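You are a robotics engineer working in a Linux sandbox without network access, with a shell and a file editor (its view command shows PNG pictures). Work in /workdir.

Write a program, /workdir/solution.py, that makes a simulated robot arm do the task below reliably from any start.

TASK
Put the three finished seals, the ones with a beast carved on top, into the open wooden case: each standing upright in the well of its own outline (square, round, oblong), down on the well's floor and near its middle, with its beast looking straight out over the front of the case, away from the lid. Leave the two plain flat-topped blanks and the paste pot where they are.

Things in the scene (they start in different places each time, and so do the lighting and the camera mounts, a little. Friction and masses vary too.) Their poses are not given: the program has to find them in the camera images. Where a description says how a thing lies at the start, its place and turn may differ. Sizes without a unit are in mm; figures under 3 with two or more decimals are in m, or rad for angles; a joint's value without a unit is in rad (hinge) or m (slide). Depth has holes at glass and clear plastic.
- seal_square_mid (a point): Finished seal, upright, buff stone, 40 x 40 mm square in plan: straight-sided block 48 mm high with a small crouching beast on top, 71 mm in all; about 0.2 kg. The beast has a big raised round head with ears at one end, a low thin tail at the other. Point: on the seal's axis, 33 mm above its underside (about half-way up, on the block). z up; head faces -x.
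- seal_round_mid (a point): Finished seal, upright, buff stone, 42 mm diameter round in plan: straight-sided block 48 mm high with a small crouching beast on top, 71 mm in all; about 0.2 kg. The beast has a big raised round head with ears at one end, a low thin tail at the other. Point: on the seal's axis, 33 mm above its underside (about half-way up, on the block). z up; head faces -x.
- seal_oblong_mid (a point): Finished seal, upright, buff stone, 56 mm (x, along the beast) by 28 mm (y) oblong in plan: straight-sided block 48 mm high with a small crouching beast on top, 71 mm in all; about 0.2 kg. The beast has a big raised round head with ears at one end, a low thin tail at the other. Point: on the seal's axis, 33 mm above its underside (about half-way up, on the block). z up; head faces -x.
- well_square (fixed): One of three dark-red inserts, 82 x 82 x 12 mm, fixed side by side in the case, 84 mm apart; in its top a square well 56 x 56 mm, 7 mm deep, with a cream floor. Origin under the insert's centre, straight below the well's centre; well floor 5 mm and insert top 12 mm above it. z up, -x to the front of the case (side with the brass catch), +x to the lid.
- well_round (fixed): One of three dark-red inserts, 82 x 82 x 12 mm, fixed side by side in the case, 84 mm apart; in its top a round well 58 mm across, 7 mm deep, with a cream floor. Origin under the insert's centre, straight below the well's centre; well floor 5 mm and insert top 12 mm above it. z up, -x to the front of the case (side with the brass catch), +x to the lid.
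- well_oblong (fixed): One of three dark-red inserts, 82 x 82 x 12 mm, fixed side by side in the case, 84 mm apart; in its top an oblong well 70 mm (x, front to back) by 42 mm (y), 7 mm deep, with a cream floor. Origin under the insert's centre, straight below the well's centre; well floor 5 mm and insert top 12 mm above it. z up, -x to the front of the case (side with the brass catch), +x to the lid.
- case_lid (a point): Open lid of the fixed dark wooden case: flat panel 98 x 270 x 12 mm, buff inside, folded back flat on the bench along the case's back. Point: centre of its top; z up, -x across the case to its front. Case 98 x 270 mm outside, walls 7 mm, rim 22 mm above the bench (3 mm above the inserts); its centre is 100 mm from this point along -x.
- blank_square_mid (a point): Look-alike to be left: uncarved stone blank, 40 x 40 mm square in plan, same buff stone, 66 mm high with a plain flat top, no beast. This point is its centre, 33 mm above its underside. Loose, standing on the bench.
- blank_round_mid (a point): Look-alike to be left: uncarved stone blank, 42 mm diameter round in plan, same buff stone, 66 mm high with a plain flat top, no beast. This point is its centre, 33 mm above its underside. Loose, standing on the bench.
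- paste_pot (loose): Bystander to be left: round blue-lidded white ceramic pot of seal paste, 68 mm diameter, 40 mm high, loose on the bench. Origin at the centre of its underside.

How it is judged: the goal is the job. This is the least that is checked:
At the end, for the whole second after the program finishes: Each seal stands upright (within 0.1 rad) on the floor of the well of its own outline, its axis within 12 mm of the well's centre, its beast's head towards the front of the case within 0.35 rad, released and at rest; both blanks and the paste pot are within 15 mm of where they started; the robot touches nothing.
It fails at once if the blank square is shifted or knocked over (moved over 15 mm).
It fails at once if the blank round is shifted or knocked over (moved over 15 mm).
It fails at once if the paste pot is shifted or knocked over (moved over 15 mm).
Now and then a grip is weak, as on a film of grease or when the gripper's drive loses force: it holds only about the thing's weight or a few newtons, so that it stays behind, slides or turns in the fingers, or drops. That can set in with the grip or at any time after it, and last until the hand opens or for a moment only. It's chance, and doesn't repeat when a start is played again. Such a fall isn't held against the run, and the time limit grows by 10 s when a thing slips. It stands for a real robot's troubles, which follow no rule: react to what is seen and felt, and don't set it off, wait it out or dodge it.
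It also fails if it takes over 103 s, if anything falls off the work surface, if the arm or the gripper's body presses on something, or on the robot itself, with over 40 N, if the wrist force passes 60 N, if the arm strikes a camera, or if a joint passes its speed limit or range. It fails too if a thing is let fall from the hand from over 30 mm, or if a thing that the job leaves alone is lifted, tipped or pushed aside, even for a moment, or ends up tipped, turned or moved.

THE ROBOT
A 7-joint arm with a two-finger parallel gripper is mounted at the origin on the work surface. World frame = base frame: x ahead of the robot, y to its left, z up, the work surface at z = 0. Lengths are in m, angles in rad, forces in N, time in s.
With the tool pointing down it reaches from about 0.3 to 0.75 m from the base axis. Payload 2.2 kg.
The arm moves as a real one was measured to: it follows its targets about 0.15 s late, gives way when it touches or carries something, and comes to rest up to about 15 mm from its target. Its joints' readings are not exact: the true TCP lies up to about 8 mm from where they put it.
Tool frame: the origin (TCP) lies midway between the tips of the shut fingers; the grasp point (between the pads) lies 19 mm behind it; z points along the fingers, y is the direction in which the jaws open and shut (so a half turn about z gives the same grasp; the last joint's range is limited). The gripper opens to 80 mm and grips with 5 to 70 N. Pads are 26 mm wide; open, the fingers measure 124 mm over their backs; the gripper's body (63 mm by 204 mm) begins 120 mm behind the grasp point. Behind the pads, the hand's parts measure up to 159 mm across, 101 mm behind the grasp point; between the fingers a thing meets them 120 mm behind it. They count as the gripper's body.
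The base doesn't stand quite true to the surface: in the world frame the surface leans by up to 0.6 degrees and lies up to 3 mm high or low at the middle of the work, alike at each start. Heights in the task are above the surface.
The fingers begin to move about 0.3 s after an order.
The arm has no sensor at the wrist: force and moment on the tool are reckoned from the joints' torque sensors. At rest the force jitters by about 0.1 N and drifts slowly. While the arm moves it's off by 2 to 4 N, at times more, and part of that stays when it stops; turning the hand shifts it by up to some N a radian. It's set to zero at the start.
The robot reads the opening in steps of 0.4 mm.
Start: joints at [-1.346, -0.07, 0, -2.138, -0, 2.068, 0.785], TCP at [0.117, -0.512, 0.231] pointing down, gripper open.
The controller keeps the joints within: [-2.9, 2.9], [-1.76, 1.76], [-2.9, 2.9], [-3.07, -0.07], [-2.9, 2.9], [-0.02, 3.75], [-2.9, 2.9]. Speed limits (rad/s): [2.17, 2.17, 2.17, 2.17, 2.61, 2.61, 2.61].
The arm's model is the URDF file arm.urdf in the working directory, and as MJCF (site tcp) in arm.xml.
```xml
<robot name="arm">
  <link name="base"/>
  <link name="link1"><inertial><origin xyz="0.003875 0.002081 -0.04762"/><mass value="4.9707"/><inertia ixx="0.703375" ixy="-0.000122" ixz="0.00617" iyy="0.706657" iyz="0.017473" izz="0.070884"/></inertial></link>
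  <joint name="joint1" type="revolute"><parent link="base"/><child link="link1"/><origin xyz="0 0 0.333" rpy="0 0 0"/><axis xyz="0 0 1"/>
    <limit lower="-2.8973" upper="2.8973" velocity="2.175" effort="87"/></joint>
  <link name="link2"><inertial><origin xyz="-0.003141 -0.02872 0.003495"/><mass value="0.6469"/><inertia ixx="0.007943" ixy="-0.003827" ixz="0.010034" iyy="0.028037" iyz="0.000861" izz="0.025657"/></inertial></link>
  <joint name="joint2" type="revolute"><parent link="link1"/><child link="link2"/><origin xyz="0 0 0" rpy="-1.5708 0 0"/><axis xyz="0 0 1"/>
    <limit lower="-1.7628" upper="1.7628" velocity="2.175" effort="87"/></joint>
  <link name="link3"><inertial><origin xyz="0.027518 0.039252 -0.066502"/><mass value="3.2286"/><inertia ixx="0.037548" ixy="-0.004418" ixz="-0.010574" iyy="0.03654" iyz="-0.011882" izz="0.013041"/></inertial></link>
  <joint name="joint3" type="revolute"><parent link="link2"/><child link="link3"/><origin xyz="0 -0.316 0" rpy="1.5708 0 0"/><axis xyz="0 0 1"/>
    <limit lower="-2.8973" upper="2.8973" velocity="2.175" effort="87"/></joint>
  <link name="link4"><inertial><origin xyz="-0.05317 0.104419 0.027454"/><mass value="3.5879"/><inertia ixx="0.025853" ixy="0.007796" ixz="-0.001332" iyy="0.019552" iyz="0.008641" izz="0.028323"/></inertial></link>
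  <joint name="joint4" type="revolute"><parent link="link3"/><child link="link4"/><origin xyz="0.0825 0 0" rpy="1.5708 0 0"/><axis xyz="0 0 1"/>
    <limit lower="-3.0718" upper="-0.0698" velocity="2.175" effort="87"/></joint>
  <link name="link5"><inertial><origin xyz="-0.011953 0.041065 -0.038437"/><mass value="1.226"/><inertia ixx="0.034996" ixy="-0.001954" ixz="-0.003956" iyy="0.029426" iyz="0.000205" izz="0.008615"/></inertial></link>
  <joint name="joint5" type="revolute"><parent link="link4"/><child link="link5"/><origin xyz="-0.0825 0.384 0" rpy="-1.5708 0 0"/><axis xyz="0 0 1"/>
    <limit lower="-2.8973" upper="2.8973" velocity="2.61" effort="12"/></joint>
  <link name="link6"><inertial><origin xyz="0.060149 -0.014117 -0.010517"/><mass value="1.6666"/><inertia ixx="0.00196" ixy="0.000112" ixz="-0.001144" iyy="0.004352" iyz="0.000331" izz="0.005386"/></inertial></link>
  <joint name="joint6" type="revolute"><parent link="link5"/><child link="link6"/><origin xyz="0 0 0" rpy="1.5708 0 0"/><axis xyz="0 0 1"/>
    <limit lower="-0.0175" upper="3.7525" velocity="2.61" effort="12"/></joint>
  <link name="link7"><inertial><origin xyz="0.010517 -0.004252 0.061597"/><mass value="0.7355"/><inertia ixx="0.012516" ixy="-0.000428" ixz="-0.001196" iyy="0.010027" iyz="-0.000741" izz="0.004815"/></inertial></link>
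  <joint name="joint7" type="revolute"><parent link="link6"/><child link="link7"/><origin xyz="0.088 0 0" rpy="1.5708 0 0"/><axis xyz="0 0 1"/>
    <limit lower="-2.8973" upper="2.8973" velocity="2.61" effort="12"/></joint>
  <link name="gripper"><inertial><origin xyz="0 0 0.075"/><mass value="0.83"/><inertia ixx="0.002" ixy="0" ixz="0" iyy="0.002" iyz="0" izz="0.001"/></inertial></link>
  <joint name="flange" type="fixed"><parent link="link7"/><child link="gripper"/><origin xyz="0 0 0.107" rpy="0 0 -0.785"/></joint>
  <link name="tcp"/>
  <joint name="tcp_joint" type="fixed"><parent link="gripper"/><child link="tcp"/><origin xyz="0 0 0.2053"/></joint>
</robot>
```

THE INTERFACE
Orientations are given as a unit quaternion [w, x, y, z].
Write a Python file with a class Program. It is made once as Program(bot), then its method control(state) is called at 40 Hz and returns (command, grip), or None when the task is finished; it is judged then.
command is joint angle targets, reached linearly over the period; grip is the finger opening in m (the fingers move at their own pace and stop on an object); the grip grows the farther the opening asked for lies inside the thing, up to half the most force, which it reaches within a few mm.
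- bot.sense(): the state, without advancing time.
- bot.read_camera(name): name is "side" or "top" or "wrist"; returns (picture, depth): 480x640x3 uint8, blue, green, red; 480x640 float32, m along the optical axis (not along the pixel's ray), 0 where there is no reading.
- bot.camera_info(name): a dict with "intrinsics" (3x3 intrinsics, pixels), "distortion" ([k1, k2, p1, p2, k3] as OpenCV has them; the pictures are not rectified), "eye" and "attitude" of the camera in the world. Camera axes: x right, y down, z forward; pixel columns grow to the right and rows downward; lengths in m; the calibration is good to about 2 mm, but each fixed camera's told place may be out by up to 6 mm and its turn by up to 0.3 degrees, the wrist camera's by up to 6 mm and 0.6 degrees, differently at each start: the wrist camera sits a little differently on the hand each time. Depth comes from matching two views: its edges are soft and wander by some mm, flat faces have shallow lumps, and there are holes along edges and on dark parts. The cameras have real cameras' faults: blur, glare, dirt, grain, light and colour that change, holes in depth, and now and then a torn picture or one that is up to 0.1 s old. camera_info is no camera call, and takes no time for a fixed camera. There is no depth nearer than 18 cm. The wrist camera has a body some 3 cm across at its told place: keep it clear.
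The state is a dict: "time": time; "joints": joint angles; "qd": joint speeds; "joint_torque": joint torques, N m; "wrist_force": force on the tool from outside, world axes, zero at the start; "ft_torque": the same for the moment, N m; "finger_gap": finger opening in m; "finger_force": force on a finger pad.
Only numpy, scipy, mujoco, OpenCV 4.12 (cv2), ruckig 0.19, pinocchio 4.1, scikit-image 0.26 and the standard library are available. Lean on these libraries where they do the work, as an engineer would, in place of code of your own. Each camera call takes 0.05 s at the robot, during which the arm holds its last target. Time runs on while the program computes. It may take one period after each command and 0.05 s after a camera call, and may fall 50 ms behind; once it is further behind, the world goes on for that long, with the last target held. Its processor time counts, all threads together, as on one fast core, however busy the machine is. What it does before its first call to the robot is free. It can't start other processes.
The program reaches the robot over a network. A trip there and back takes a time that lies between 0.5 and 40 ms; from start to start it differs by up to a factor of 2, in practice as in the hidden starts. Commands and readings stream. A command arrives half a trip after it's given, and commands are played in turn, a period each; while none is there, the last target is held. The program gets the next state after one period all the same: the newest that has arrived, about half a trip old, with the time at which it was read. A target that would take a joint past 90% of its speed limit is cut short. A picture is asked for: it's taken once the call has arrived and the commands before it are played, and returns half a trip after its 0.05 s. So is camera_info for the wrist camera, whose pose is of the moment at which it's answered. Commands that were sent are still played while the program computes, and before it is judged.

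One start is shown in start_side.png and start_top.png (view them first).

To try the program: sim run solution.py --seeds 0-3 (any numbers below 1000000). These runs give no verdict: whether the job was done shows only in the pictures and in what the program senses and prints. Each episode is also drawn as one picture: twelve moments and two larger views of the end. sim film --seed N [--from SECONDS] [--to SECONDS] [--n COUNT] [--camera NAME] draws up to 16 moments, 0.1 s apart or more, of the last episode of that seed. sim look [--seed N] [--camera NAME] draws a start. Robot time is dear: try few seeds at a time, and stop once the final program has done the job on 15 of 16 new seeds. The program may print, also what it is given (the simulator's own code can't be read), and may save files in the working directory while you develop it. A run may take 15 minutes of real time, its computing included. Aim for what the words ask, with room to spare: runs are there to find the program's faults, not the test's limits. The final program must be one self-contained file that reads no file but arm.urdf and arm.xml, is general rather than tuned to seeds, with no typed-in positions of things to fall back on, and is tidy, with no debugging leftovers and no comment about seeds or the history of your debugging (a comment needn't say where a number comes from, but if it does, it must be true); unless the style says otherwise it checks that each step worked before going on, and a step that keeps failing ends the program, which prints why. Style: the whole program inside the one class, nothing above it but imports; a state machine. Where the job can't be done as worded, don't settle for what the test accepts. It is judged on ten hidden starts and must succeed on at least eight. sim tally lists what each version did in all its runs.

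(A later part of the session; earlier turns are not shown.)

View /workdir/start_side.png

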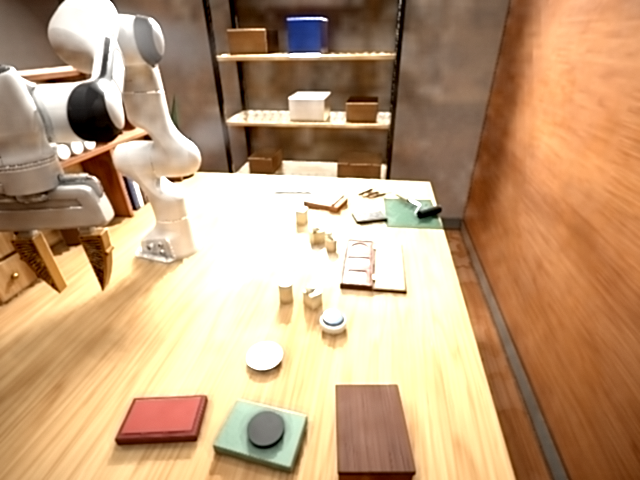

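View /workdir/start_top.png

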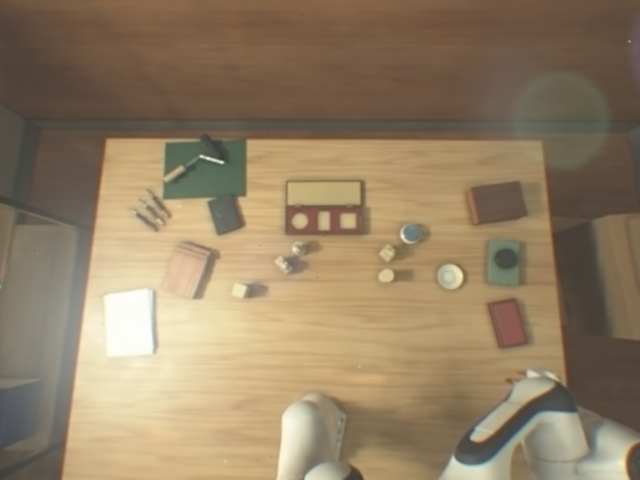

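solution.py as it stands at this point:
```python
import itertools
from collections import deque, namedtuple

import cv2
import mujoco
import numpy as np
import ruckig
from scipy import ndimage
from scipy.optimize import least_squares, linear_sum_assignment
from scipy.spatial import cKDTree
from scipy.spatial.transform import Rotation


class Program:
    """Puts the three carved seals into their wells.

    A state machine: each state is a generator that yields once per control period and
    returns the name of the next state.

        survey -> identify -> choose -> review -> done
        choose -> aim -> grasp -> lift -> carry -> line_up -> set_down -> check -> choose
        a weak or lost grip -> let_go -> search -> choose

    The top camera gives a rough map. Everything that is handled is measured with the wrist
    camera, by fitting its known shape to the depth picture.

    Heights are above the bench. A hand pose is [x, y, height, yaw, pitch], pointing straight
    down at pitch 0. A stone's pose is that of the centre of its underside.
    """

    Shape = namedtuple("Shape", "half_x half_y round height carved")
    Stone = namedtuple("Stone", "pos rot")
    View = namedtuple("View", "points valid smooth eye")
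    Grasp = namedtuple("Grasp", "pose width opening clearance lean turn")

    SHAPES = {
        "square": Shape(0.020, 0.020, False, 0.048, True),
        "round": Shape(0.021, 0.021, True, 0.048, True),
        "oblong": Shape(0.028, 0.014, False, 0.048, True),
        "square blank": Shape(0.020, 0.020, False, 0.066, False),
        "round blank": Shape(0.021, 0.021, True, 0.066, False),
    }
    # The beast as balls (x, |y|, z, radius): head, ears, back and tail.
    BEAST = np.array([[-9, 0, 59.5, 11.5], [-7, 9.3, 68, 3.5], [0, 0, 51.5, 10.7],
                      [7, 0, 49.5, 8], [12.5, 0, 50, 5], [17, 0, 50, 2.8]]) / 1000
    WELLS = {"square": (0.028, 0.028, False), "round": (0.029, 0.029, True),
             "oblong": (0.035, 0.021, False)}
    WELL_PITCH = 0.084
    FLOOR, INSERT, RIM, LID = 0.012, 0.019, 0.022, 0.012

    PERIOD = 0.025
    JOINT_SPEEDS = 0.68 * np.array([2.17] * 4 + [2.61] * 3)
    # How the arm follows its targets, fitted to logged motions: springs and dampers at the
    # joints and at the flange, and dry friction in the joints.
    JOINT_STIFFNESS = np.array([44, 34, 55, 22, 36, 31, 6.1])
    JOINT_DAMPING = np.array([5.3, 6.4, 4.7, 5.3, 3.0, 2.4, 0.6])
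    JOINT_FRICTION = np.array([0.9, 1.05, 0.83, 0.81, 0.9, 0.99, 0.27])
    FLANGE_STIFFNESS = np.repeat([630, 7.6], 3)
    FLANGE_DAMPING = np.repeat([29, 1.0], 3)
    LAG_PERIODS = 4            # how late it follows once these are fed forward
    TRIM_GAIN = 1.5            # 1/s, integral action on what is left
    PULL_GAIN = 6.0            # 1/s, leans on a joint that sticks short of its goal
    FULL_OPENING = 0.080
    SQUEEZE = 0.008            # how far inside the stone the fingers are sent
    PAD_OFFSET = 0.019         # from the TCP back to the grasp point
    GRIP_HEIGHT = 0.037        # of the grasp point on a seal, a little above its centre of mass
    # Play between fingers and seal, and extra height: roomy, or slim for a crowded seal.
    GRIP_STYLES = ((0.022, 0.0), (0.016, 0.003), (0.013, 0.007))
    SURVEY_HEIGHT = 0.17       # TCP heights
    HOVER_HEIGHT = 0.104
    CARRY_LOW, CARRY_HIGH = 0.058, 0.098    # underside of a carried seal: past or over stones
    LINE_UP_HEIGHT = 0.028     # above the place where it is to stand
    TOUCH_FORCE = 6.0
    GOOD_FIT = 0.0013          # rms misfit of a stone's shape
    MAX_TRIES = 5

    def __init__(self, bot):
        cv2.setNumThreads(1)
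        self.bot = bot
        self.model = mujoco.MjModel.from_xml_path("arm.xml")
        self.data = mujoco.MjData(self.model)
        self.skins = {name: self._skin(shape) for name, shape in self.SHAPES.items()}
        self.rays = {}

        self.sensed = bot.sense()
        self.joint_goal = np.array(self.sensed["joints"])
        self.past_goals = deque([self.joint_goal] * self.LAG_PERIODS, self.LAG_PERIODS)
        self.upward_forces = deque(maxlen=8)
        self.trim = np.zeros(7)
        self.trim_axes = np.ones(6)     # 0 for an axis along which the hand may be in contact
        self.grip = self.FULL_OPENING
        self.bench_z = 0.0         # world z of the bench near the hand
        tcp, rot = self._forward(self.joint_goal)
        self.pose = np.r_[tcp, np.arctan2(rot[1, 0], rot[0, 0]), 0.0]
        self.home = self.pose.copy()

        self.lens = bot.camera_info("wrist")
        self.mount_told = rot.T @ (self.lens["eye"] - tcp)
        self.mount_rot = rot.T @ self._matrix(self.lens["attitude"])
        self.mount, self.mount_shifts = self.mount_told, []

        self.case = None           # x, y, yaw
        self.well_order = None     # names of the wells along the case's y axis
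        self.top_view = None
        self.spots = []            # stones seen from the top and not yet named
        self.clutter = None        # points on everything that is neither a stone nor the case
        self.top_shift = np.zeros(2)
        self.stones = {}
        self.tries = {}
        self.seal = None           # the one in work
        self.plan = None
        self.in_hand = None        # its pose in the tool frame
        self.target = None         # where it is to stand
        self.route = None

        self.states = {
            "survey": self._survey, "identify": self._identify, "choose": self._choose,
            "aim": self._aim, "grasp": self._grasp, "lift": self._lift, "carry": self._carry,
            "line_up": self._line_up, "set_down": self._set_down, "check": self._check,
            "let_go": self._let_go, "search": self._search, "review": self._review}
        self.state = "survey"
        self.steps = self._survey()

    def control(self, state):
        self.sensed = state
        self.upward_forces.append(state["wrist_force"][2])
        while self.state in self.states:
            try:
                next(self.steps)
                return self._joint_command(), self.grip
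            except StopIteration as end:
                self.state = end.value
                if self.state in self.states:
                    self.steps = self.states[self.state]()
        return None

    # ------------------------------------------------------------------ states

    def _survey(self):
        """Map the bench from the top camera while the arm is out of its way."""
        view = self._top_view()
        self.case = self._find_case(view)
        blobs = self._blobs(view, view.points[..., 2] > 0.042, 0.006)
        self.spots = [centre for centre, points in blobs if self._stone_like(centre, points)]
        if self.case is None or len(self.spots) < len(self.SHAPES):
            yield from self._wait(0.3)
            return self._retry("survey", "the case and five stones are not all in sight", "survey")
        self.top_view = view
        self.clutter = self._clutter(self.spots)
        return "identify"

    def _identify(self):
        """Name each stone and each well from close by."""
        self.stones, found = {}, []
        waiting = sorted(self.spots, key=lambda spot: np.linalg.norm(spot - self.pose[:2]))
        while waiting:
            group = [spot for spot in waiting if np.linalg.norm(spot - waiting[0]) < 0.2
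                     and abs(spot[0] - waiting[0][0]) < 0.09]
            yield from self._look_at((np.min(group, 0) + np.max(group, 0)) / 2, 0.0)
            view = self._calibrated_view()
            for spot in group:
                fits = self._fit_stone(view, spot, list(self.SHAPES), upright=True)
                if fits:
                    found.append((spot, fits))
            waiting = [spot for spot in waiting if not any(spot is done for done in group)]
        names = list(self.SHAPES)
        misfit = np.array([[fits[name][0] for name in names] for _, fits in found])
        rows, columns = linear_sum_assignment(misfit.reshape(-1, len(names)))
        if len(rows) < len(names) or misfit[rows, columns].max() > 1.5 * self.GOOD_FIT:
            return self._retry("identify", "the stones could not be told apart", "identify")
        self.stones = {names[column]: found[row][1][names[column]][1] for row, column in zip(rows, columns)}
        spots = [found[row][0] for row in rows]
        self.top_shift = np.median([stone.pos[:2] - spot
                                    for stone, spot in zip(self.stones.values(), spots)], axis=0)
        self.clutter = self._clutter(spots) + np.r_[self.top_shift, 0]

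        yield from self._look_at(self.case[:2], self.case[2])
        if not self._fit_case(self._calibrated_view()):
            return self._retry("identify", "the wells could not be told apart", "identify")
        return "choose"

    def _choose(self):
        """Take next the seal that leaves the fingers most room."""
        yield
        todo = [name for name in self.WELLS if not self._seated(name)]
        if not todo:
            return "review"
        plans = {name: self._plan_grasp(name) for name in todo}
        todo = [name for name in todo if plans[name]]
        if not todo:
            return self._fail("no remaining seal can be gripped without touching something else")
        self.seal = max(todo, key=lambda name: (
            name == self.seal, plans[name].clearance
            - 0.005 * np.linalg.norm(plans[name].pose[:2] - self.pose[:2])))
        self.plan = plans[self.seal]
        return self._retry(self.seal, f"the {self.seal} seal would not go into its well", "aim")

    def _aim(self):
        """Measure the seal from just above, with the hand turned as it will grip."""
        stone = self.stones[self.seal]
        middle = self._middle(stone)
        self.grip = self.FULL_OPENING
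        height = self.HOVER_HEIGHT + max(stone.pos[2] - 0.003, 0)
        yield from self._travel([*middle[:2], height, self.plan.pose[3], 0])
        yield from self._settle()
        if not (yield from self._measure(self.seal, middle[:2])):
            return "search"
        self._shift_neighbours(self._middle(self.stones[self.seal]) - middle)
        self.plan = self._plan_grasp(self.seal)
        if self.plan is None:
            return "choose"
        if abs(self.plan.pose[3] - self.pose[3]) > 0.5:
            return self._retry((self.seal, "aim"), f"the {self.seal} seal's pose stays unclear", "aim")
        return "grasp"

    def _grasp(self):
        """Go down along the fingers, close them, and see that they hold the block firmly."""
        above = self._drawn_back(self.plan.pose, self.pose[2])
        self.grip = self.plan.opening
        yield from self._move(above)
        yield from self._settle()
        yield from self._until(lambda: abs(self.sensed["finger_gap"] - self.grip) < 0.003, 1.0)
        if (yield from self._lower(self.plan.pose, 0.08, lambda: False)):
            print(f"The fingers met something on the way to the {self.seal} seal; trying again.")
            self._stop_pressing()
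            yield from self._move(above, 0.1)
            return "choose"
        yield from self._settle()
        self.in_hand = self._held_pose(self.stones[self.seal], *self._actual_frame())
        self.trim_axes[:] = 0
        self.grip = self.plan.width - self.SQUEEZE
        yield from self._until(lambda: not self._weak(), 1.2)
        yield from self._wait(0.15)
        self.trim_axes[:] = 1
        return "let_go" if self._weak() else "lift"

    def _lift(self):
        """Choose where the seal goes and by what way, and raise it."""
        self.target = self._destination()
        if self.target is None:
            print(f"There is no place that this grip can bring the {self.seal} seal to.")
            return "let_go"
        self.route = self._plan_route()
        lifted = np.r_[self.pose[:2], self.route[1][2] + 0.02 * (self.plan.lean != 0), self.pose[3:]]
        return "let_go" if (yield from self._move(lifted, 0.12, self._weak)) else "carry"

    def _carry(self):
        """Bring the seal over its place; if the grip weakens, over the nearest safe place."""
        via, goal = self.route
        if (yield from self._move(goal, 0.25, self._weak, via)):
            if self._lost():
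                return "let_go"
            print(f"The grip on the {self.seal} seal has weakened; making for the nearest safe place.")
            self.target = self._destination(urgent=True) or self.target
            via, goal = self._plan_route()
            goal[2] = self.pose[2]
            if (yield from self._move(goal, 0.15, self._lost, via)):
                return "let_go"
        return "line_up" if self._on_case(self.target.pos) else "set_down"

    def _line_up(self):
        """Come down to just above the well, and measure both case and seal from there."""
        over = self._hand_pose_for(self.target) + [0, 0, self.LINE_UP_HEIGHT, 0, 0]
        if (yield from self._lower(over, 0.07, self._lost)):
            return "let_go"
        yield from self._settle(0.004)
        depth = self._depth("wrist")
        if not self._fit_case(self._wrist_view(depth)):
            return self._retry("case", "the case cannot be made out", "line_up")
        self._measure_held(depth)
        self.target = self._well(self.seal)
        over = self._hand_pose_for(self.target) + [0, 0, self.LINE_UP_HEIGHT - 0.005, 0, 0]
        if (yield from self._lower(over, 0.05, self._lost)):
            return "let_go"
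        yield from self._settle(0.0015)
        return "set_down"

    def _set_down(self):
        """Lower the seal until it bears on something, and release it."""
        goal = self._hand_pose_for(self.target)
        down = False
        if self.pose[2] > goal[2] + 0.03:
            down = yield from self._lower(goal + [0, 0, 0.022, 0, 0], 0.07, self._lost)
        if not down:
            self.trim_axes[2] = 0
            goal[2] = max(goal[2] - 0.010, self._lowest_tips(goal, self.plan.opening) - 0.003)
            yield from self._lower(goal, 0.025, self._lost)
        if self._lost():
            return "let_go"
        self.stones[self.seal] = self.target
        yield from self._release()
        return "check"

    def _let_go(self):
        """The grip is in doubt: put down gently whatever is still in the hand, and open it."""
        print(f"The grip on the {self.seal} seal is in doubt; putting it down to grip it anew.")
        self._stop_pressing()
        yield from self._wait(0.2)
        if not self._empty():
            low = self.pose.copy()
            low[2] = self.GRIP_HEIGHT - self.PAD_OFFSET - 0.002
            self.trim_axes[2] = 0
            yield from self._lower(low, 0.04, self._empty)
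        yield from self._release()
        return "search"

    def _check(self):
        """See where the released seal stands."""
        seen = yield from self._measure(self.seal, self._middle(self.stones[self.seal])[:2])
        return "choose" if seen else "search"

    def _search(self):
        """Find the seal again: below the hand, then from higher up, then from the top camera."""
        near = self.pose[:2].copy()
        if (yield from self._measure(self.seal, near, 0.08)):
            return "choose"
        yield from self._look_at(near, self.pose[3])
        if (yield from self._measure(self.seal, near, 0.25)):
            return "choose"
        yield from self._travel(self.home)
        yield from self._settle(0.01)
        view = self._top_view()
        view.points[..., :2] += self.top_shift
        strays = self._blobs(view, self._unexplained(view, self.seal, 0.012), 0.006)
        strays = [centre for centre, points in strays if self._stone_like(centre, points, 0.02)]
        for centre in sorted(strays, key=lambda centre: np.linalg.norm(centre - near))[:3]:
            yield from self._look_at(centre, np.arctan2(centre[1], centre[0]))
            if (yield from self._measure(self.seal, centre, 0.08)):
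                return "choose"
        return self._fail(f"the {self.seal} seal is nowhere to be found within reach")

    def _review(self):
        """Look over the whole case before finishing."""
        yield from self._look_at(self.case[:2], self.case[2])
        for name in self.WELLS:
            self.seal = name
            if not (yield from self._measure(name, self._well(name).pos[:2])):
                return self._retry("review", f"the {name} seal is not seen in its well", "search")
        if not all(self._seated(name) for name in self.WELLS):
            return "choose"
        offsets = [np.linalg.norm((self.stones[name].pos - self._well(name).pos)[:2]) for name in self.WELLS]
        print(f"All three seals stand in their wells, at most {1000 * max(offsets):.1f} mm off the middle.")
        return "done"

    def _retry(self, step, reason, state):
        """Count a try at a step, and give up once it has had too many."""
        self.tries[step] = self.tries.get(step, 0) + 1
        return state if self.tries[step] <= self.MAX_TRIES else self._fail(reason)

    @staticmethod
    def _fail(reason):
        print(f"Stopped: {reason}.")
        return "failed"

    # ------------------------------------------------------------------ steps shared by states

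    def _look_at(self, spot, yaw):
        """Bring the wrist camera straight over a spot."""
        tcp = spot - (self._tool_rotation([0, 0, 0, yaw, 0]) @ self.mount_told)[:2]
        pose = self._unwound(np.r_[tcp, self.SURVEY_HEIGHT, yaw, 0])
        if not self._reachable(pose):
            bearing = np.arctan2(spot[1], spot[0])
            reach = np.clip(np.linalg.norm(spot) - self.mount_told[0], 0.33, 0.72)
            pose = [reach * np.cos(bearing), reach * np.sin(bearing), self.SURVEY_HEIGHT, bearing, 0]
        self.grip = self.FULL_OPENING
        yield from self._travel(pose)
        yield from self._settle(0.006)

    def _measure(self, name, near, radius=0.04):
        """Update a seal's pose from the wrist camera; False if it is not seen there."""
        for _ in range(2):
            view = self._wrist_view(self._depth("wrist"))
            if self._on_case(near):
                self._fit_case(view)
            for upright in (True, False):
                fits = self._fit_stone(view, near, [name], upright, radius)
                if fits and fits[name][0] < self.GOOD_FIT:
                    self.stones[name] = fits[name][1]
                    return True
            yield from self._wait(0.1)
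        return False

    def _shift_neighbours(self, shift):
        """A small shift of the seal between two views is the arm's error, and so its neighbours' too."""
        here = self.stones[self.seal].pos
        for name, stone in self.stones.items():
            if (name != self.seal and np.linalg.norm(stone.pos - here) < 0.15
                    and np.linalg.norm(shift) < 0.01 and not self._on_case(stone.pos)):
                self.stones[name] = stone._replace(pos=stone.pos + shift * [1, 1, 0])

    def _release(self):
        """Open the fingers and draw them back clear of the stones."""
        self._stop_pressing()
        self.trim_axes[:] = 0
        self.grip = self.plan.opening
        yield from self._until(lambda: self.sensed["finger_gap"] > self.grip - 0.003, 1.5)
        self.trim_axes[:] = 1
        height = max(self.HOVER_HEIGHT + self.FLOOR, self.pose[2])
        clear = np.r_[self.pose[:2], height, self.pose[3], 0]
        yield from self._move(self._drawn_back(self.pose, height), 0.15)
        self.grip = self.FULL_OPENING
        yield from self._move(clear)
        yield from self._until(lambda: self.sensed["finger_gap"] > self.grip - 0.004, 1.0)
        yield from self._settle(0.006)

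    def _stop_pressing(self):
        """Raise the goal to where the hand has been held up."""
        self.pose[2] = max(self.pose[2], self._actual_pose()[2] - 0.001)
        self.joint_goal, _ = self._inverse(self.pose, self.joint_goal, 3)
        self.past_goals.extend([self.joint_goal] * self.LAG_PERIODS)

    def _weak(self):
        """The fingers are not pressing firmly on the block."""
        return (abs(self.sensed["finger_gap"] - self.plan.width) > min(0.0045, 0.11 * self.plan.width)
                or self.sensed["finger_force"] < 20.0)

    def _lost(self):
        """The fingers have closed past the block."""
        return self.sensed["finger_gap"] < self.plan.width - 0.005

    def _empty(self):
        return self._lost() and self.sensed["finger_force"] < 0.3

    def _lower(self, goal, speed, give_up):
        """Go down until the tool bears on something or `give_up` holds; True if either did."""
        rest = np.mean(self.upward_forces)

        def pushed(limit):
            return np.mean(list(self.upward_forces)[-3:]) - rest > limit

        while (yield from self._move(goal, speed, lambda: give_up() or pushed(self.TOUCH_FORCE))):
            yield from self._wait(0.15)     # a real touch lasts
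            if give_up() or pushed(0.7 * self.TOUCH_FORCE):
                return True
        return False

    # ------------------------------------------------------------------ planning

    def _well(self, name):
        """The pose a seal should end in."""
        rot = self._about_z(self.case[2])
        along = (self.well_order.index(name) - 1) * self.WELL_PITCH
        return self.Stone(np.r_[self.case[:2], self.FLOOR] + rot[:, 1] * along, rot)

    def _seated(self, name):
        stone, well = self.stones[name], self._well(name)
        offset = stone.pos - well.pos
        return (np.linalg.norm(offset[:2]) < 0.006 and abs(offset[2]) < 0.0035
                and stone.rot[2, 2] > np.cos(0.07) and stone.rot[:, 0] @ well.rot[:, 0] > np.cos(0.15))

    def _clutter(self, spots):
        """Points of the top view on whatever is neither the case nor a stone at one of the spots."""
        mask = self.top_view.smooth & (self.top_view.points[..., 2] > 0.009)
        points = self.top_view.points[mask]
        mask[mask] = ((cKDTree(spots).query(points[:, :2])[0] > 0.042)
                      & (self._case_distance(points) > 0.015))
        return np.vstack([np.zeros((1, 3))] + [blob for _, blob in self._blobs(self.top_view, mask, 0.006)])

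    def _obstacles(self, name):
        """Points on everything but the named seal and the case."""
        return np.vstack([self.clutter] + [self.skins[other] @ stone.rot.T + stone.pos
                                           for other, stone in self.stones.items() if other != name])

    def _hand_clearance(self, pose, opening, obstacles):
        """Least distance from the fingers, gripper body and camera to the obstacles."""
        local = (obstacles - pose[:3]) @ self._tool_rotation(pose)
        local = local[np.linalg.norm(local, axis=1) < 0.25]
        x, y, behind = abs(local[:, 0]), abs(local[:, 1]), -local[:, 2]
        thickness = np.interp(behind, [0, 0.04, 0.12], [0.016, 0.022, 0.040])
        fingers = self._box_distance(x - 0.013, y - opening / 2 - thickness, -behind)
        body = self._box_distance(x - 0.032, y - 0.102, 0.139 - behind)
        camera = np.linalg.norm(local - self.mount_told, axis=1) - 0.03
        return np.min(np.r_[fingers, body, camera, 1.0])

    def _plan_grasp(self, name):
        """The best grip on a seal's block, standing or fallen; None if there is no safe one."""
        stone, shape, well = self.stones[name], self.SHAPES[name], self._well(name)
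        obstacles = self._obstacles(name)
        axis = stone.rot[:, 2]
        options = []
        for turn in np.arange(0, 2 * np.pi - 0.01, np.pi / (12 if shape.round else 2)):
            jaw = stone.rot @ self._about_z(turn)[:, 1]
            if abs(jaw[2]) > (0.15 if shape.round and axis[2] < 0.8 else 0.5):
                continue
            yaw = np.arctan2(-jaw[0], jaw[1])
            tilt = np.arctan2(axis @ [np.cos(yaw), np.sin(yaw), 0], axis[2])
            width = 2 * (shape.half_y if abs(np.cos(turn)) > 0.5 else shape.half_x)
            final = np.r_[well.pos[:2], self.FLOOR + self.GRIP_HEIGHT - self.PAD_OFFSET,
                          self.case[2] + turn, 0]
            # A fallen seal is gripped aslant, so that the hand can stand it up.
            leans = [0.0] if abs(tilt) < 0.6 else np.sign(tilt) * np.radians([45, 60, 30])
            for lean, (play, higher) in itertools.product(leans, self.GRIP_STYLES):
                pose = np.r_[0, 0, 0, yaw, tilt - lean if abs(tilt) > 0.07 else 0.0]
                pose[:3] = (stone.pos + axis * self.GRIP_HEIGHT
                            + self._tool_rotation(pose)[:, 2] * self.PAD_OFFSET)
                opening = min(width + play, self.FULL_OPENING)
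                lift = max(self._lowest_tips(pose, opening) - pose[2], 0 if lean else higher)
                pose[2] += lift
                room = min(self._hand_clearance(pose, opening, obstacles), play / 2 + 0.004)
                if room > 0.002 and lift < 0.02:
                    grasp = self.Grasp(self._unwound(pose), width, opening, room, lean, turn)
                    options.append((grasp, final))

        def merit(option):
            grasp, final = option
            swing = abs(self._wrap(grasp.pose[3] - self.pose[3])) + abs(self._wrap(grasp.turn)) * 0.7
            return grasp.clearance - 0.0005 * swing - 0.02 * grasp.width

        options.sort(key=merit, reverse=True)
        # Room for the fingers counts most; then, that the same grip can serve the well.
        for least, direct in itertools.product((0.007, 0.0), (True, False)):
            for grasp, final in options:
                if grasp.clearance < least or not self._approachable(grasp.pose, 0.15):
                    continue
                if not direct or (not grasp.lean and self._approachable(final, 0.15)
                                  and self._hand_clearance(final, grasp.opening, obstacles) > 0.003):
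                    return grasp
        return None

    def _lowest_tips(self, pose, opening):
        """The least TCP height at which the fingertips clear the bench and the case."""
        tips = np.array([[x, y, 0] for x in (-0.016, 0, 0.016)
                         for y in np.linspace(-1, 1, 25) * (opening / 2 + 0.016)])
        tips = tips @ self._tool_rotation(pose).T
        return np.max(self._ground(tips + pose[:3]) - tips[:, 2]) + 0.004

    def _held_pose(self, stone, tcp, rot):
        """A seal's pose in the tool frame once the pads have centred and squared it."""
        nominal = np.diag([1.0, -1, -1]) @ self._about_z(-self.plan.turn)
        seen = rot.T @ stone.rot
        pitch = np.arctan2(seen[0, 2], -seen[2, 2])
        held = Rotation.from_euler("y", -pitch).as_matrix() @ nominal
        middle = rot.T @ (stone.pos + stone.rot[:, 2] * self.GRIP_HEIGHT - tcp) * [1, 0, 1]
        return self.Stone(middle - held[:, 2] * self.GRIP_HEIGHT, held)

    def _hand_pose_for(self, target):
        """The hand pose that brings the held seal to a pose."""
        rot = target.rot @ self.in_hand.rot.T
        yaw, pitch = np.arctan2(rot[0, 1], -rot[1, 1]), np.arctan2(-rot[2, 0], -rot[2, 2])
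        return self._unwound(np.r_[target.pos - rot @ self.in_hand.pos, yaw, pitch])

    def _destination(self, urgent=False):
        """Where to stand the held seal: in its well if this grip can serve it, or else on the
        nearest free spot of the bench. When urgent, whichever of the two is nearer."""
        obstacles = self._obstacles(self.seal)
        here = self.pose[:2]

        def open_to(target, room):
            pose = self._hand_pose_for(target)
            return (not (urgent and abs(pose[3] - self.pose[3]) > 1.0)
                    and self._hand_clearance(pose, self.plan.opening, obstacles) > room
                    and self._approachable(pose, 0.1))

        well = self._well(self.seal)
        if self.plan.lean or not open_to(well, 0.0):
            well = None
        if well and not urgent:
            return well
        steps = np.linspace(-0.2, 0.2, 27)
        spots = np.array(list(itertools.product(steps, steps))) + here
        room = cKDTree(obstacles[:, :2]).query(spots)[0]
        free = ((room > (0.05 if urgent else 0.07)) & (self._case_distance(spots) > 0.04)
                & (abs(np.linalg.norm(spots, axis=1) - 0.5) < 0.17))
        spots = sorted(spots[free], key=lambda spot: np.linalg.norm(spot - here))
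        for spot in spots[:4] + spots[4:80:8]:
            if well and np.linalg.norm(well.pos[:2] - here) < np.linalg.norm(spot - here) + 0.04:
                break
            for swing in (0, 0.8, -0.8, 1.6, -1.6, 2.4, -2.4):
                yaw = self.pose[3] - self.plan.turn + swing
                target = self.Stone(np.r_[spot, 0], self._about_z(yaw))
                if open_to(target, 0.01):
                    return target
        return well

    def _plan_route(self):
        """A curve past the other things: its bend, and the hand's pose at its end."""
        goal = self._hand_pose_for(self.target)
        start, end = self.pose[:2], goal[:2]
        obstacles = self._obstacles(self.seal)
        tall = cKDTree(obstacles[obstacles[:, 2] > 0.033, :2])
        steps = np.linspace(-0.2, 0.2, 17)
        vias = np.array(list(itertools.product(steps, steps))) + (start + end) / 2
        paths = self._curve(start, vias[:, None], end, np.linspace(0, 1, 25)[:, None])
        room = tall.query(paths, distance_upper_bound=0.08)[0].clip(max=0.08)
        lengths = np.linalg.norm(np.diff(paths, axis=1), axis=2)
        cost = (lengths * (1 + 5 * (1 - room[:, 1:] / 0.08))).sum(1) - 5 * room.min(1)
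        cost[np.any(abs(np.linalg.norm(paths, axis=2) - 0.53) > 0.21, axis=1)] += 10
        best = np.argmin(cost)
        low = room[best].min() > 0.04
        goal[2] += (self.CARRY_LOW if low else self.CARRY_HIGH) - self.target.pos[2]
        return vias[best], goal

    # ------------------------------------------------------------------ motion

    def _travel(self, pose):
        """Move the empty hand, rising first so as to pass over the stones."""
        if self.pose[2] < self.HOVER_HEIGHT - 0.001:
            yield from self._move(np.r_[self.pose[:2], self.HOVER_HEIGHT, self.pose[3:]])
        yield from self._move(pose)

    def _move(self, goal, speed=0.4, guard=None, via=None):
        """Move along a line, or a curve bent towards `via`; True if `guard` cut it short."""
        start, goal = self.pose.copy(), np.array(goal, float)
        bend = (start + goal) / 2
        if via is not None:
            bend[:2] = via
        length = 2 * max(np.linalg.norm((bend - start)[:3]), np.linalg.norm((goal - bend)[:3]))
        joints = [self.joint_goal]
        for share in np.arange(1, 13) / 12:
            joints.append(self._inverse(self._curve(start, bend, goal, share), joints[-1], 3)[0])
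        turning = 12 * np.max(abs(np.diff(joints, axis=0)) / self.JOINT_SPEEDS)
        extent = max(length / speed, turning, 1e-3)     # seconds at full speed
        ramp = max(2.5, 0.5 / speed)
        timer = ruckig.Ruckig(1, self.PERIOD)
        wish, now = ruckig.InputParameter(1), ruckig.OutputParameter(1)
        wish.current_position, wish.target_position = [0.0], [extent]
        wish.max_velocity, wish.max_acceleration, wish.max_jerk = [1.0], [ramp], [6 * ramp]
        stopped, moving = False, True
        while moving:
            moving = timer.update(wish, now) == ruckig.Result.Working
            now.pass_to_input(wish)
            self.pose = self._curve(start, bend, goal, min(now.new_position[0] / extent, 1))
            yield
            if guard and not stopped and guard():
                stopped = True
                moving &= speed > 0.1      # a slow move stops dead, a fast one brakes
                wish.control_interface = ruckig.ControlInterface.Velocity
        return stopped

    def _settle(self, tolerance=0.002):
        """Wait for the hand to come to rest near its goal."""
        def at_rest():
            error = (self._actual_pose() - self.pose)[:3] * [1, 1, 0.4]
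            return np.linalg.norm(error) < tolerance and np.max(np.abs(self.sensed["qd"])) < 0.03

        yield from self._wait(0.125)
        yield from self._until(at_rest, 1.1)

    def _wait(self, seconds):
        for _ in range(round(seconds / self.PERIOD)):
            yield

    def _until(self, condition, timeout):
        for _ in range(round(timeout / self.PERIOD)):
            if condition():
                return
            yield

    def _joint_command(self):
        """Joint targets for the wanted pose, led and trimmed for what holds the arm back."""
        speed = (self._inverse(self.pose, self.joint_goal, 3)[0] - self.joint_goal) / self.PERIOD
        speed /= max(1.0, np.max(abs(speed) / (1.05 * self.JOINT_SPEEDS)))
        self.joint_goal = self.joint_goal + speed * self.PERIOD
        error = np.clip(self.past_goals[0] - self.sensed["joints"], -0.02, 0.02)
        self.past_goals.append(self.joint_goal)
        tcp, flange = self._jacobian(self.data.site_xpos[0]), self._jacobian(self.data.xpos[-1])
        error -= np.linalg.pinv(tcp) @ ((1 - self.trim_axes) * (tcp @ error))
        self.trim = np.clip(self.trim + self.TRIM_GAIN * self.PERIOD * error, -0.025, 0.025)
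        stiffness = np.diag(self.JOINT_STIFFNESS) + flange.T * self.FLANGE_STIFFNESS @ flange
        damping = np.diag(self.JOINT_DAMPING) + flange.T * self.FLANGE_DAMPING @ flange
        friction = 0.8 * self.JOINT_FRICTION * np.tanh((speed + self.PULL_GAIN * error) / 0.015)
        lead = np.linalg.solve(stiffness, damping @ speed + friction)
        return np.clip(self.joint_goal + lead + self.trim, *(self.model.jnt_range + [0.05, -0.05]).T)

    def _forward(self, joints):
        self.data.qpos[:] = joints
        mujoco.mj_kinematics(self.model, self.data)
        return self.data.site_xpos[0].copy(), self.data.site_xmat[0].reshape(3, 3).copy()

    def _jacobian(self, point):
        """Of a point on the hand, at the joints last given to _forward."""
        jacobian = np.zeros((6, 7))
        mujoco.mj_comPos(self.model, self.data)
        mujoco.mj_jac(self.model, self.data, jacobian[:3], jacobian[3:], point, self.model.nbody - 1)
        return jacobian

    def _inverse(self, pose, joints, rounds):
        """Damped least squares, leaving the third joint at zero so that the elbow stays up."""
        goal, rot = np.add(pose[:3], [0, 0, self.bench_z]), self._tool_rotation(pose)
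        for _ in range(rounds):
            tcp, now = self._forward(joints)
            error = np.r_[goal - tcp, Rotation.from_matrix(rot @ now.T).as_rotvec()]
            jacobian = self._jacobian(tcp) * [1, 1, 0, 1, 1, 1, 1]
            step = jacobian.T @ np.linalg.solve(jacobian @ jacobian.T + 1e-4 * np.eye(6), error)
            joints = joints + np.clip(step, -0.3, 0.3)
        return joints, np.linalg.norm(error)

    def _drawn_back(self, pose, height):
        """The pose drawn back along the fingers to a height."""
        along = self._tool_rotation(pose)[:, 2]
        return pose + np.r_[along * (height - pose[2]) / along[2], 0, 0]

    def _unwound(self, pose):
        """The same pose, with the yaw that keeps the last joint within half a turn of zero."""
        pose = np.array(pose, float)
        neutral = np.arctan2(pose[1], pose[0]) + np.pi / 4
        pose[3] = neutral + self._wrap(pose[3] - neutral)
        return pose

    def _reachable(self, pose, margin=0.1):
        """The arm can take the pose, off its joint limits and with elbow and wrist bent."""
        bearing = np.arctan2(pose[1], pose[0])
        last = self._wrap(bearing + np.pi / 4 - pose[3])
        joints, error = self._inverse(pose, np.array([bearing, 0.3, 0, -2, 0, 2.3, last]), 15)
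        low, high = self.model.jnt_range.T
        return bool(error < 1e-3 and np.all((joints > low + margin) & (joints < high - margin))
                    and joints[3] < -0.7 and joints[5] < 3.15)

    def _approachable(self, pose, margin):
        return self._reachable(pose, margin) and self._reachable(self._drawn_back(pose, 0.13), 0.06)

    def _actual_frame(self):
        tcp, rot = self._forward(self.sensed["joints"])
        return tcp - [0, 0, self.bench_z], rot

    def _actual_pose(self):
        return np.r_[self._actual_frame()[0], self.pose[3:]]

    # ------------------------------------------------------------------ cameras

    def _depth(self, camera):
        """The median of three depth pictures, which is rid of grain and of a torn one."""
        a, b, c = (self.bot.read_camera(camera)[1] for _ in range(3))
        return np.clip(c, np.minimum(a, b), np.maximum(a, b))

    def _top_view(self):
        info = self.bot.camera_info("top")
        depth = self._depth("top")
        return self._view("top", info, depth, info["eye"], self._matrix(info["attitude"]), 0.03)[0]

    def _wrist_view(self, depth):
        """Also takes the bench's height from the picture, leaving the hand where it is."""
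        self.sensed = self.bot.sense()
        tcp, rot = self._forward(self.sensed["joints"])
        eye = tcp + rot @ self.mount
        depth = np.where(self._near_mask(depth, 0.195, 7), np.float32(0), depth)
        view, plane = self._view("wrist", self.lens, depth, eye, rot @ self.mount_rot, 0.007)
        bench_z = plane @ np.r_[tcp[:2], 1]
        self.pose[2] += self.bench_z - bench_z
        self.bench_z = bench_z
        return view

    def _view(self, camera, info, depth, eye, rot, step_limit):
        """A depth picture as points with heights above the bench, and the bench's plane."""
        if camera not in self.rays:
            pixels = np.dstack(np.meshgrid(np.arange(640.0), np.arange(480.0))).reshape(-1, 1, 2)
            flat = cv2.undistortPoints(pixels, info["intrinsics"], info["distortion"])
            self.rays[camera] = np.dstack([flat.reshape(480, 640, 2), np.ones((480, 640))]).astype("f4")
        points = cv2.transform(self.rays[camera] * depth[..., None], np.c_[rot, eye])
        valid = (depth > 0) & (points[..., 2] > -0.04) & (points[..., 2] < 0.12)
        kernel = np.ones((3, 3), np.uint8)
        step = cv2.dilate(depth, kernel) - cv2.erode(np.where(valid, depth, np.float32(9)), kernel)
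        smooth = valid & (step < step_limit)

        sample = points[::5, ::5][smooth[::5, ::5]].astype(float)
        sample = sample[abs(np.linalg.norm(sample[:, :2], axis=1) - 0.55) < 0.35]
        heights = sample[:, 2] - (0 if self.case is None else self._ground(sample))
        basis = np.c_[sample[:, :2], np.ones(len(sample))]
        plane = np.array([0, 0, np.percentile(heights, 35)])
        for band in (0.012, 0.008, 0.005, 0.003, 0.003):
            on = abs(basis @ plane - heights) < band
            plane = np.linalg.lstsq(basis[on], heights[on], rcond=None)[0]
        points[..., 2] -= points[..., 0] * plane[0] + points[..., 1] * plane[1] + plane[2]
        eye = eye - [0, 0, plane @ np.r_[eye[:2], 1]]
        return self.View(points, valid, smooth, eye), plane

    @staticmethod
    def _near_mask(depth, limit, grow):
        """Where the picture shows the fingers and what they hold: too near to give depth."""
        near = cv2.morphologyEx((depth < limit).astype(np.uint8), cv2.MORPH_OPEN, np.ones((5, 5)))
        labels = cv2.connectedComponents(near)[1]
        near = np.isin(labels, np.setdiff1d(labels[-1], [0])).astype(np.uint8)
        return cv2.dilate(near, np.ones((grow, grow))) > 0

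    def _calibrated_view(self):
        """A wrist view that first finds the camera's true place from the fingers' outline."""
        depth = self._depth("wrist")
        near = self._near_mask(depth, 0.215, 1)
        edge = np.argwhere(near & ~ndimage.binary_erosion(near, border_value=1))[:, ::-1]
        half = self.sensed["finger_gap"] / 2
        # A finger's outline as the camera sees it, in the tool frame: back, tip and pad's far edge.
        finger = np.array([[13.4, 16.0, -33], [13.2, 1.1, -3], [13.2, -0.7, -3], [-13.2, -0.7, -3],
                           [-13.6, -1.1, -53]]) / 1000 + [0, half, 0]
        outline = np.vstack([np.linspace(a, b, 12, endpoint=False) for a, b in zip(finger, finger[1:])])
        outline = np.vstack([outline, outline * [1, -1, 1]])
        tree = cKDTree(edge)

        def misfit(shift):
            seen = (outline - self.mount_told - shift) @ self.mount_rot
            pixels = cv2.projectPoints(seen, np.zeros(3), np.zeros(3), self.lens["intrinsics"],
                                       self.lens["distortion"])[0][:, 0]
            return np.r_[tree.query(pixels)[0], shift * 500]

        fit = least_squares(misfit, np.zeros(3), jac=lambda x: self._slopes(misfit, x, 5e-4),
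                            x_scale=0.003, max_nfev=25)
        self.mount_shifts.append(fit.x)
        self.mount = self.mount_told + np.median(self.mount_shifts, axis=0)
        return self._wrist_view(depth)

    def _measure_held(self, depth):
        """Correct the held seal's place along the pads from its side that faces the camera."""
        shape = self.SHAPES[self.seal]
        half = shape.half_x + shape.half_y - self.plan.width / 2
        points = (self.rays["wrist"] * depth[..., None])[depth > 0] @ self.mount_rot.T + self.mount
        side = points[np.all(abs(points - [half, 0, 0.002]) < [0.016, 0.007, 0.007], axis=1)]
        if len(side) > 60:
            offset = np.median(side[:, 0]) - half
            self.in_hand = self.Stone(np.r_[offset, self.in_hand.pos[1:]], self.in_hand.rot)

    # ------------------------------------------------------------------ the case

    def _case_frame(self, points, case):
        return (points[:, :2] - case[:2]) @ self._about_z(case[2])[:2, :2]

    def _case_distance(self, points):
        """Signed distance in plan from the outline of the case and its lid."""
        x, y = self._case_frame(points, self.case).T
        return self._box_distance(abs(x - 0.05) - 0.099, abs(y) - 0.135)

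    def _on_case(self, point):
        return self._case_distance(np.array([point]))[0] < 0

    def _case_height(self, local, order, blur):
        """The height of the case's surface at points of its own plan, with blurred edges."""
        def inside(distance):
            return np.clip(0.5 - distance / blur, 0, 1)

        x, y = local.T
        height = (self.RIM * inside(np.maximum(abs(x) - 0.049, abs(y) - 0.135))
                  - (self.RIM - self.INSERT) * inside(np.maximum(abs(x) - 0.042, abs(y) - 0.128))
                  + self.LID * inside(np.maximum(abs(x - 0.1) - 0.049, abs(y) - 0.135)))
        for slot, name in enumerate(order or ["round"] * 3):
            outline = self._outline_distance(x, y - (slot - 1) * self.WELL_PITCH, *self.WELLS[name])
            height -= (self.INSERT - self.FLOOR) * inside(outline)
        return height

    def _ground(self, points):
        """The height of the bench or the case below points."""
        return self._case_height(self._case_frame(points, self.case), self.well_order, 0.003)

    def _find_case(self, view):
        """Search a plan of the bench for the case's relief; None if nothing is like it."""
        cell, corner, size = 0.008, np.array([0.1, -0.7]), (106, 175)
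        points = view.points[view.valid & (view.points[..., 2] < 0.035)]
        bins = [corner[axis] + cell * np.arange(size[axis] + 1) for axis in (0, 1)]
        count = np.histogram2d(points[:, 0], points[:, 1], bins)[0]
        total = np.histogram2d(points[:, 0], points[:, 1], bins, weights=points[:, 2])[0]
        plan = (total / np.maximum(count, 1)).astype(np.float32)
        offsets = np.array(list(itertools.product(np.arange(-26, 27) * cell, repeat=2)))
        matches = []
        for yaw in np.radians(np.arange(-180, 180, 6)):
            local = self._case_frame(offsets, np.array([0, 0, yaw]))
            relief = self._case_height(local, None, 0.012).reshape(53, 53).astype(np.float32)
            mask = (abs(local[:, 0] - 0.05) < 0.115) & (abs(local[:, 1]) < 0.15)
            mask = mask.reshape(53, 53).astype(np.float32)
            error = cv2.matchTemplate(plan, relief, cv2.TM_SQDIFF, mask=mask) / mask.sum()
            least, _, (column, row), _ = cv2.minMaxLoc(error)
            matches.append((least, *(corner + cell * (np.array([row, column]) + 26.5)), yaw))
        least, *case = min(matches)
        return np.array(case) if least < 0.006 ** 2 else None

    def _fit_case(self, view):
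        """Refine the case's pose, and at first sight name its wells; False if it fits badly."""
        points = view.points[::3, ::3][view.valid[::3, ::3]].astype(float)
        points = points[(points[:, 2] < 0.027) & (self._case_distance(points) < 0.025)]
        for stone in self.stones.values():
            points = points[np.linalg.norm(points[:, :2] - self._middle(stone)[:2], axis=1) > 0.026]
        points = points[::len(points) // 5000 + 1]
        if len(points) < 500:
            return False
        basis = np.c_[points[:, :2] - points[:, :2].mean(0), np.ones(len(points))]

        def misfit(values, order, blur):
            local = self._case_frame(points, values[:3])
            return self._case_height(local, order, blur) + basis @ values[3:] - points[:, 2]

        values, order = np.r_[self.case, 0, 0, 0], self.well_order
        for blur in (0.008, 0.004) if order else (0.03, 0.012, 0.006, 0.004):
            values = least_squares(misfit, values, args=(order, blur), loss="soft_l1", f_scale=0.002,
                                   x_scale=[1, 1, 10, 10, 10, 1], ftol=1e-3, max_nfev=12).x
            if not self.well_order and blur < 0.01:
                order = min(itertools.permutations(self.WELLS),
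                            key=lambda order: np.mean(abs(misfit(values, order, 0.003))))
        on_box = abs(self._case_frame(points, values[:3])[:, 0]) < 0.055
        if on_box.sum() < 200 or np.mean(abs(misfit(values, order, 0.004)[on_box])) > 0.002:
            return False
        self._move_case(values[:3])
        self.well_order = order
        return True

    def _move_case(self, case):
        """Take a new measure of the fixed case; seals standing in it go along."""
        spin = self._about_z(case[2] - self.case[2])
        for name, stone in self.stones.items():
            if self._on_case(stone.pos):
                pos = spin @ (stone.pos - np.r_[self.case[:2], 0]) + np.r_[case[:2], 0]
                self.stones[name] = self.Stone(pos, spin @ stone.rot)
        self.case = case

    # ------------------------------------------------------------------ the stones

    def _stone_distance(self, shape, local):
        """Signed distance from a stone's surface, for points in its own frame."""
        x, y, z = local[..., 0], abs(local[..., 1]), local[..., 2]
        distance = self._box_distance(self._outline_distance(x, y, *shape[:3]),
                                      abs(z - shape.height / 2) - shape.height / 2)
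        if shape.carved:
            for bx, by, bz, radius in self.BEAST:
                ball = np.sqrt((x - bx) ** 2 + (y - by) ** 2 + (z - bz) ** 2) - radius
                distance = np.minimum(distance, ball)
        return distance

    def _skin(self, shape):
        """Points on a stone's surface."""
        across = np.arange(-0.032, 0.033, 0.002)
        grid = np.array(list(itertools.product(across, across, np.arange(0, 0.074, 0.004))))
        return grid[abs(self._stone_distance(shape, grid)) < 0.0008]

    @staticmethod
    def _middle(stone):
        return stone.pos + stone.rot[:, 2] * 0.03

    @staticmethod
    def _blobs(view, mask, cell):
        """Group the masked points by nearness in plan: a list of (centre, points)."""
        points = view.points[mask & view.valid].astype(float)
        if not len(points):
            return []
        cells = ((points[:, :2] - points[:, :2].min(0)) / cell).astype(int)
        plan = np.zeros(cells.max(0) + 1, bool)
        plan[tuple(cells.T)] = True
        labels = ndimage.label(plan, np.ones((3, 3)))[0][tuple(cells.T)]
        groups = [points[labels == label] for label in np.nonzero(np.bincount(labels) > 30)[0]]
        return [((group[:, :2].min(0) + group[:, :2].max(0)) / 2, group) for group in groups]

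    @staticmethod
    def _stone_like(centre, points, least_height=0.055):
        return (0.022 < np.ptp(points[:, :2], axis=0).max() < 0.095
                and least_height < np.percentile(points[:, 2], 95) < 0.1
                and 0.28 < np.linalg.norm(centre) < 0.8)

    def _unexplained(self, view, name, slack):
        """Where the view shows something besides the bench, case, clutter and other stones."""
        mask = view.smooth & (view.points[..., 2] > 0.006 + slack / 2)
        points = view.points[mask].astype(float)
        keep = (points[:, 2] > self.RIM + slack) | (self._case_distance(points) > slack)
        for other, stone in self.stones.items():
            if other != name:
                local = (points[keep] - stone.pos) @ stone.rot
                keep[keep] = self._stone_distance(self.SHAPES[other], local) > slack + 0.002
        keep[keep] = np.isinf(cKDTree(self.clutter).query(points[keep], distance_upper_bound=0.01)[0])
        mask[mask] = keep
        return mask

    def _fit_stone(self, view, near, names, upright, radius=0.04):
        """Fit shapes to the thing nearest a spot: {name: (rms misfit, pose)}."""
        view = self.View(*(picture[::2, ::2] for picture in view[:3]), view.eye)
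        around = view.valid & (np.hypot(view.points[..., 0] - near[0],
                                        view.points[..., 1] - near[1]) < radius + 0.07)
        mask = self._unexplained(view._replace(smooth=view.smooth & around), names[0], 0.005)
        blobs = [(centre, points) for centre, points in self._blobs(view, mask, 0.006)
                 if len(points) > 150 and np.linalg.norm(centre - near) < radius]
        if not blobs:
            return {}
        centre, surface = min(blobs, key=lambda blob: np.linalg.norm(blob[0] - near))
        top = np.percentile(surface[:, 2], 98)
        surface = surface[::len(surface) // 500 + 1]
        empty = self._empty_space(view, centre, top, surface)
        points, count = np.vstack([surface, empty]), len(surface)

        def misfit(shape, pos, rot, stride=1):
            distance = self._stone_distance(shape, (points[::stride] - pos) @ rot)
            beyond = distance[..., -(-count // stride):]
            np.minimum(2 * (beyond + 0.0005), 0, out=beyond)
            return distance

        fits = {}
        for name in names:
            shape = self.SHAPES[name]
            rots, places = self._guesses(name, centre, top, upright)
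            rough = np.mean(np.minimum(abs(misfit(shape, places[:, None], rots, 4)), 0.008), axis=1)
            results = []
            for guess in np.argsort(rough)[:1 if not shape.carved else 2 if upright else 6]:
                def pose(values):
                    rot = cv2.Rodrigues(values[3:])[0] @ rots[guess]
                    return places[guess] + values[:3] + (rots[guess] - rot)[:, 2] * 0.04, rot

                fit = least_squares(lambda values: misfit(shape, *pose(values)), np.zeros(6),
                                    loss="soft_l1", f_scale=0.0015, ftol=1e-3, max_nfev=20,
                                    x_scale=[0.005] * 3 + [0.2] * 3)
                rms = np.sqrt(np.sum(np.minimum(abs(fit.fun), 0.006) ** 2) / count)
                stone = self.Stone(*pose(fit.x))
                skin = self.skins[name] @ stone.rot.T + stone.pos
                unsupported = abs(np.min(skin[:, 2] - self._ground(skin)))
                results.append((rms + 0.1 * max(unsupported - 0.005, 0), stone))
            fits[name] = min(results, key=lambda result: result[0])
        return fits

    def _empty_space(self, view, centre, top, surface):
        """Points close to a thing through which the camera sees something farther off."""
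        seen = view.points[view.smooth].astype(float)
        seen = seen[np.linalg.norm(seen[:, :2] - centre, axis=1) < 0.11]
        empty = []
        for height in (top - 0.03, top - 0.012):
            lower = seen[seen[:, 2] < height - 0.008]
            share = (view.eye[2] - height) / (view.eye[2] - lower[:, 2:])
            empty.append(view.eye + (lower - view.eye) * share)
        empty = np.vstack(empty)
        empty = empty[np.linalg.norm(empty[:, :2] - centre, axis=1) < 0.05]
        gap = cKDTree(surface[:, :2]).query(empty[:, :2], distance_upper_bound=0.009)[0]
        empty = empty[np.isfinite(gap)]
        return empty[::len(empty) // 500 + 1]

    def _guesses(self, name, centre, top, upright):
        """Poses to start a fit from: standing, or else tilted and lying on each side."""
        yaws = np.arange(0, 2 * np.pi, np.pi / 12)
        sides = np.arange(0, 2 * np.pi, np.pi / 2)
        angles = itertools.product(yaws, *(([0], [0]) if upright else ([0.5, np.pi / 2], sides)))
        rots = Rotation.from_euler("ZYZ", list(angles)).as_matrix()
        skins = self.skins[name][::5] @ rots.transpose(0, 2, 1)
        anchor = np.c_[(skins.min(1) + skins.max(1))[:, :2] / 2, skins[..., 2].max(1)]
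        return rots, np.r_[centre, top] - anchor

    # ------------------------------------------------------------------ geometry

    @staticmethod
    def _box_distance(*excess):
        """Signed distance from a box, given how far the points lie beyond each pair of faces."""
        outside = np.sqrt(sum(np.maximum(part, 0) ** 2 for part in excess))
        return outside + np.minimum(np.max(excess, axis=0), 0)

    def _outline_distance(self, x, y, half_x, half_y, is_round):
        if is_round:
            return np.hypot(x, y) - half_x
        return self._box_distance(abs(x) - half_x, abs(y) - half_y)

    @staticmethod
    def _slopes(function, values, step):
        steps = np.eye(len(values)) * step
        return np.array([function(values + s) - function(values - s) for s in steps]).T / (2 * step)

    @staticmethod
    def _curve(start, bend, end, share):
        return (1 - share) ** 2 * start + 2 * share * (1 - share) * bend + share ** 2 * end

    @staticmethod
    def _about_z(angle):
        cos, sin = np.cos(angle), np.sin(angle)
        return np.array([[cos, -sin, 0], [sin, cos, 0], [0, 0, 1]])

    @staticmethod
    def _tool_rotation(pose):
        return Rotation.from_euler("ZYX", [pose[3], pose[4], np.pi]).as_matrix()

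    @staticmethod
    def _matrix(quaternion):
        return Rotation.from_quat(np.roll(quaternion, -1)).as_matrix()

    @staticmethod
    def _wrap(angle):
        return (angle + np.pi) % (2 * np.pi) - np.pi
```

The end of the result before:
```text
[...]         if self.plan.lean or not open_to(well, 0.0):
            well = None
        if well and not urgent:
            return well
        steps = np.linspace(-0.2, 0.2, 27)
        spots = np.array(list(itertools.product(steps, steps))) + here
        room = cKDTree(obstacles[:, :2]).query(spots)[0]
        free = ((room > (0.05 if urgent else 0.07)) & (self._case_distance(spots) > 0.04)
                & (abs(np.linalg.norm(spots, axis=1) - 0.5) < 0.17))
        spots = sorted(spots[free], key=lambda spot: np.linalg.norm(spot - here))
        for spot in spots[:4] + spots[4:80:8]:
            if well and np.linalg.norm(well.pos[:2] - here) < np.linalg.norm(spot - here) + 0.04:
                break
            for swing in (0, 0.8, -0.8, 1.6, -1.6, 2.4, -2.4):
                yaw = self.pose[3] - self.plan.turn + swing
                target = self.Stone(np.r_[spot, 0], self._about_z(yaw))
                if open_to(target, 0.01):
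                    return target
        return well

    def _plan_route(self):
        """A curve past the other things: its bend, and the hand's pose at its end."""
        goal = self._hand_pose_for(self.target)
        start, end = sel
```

```bash
cd /workdir; python - <<'E'
s=open('solution.py').read()
def rep(a,b):
    global s
    assert s.count(a)==1,(a,s.count(a)); s=s.replace(a,b)
rep('''        self.stones = {names[column]: found[row][1][names[column]][1] for row, column in zip(rows, columns)}
        spots = [found[row][0] for row in rows]
''','''        spots = []
        for row, column in zip(rows, columns):
            spot, fits = found[row]
            spots.append(spot)
            self.stones[names[column]] = fits[names[column]][1]
''')
rep('''        offsets = [np.linalg.norm((self.stones[name].pos - self._well(name).pos)[:2]) for name in self.WELLS]
        print(f"All three seals stand in their wells, at most {1000 * max(offsets):.1f} mm off the middle.")
''','''        worst = max(np.hypot(*(self.stones[name].pos - self._well(name).pos)[:2]) for name in self.WELLS)
        print(f"All three seals stand in their wells, at most {1000 * worst:.1f} mm off the middle.")
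''')
rep('''        return np.vstack([np.zeros((1, 3))] + [blob for _, blob in self._blobs(self.top_view, mask, 0.006)])
''','''        blobs = [points for _, points in self._blobs(self.top_view, mask, 0.006)]
        return np.vstack(blobs + [np.zeros(3)])     # the robot's foot, so that it is never empty
''')
rep("low[2] = self.GRIP_HEIGHT - self.PAD_OFFSET - 0.002","low[2] = min(low[2], self.GRIP_HEIGHT - self.PAD_OFFSET - 0.002)")
rep("self.HOVER_HEIGHT - 0.001:","self.HOVER_HEIGHT - 0.005:")
rep("# stones seen from the top and not yet named","# where the top camera sees stones")
open('solution.py','w').write(s)
E
sim run solution.py --seeds 100-103
```

```text
seed 100: ran (55.02 s, 2.18 s of it while the program computed)
  peaks (forces smoothed over 0.04 s; joint_speed as a share of its limit): {'wrist_N': 5.2, 'joint_speed': 0.71}
  printed:
    All three seals stand in their wells, at most 2.2 mm off the middle.
seed 101: ran (54.89 s, 2.26 s of it while the program computed)
  peaks (forces smoothed over 0.04 s; joint_speed as a share of its limit): {'wrist_N': 5.48, 'joint_speed': 0.69}
  printed:
    All three seals stand in their wells, at most 1.6 mm off the middle.
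seed 102: ran (55.68 s, 2.17 s of it while the program computed)
  peaks (forces smoothed over 0.04 s; joint_speed as a share of its limit): {'wrist_N': 4.39, 'joint_speed': 0.71}
  printed:
    All three seals stand in their wells, at most 2.9 mm off the middle.
seed 103: ran (54.72 s, 2.04 s of it while the program computed)
  peaks (forces smoothed over 0.04 s; joint_speed as a share of its limit): {'wrist_N': 7.83, 'joint_speed': 0.71}
  printed:
    All three seals stand in their wells, at most 4.4 mm off the middle.
seed 100 drawn, picture: /workdir/pics/film_26_100.png
seed 101 drawn, picture: /workdir/pics/film_26_101.png
seed 102 drawn, picture: /workdir/pics/film_26_102.png
seed 103 drawn, picture: /workdir/pics/film_26_103.png
4 run
```

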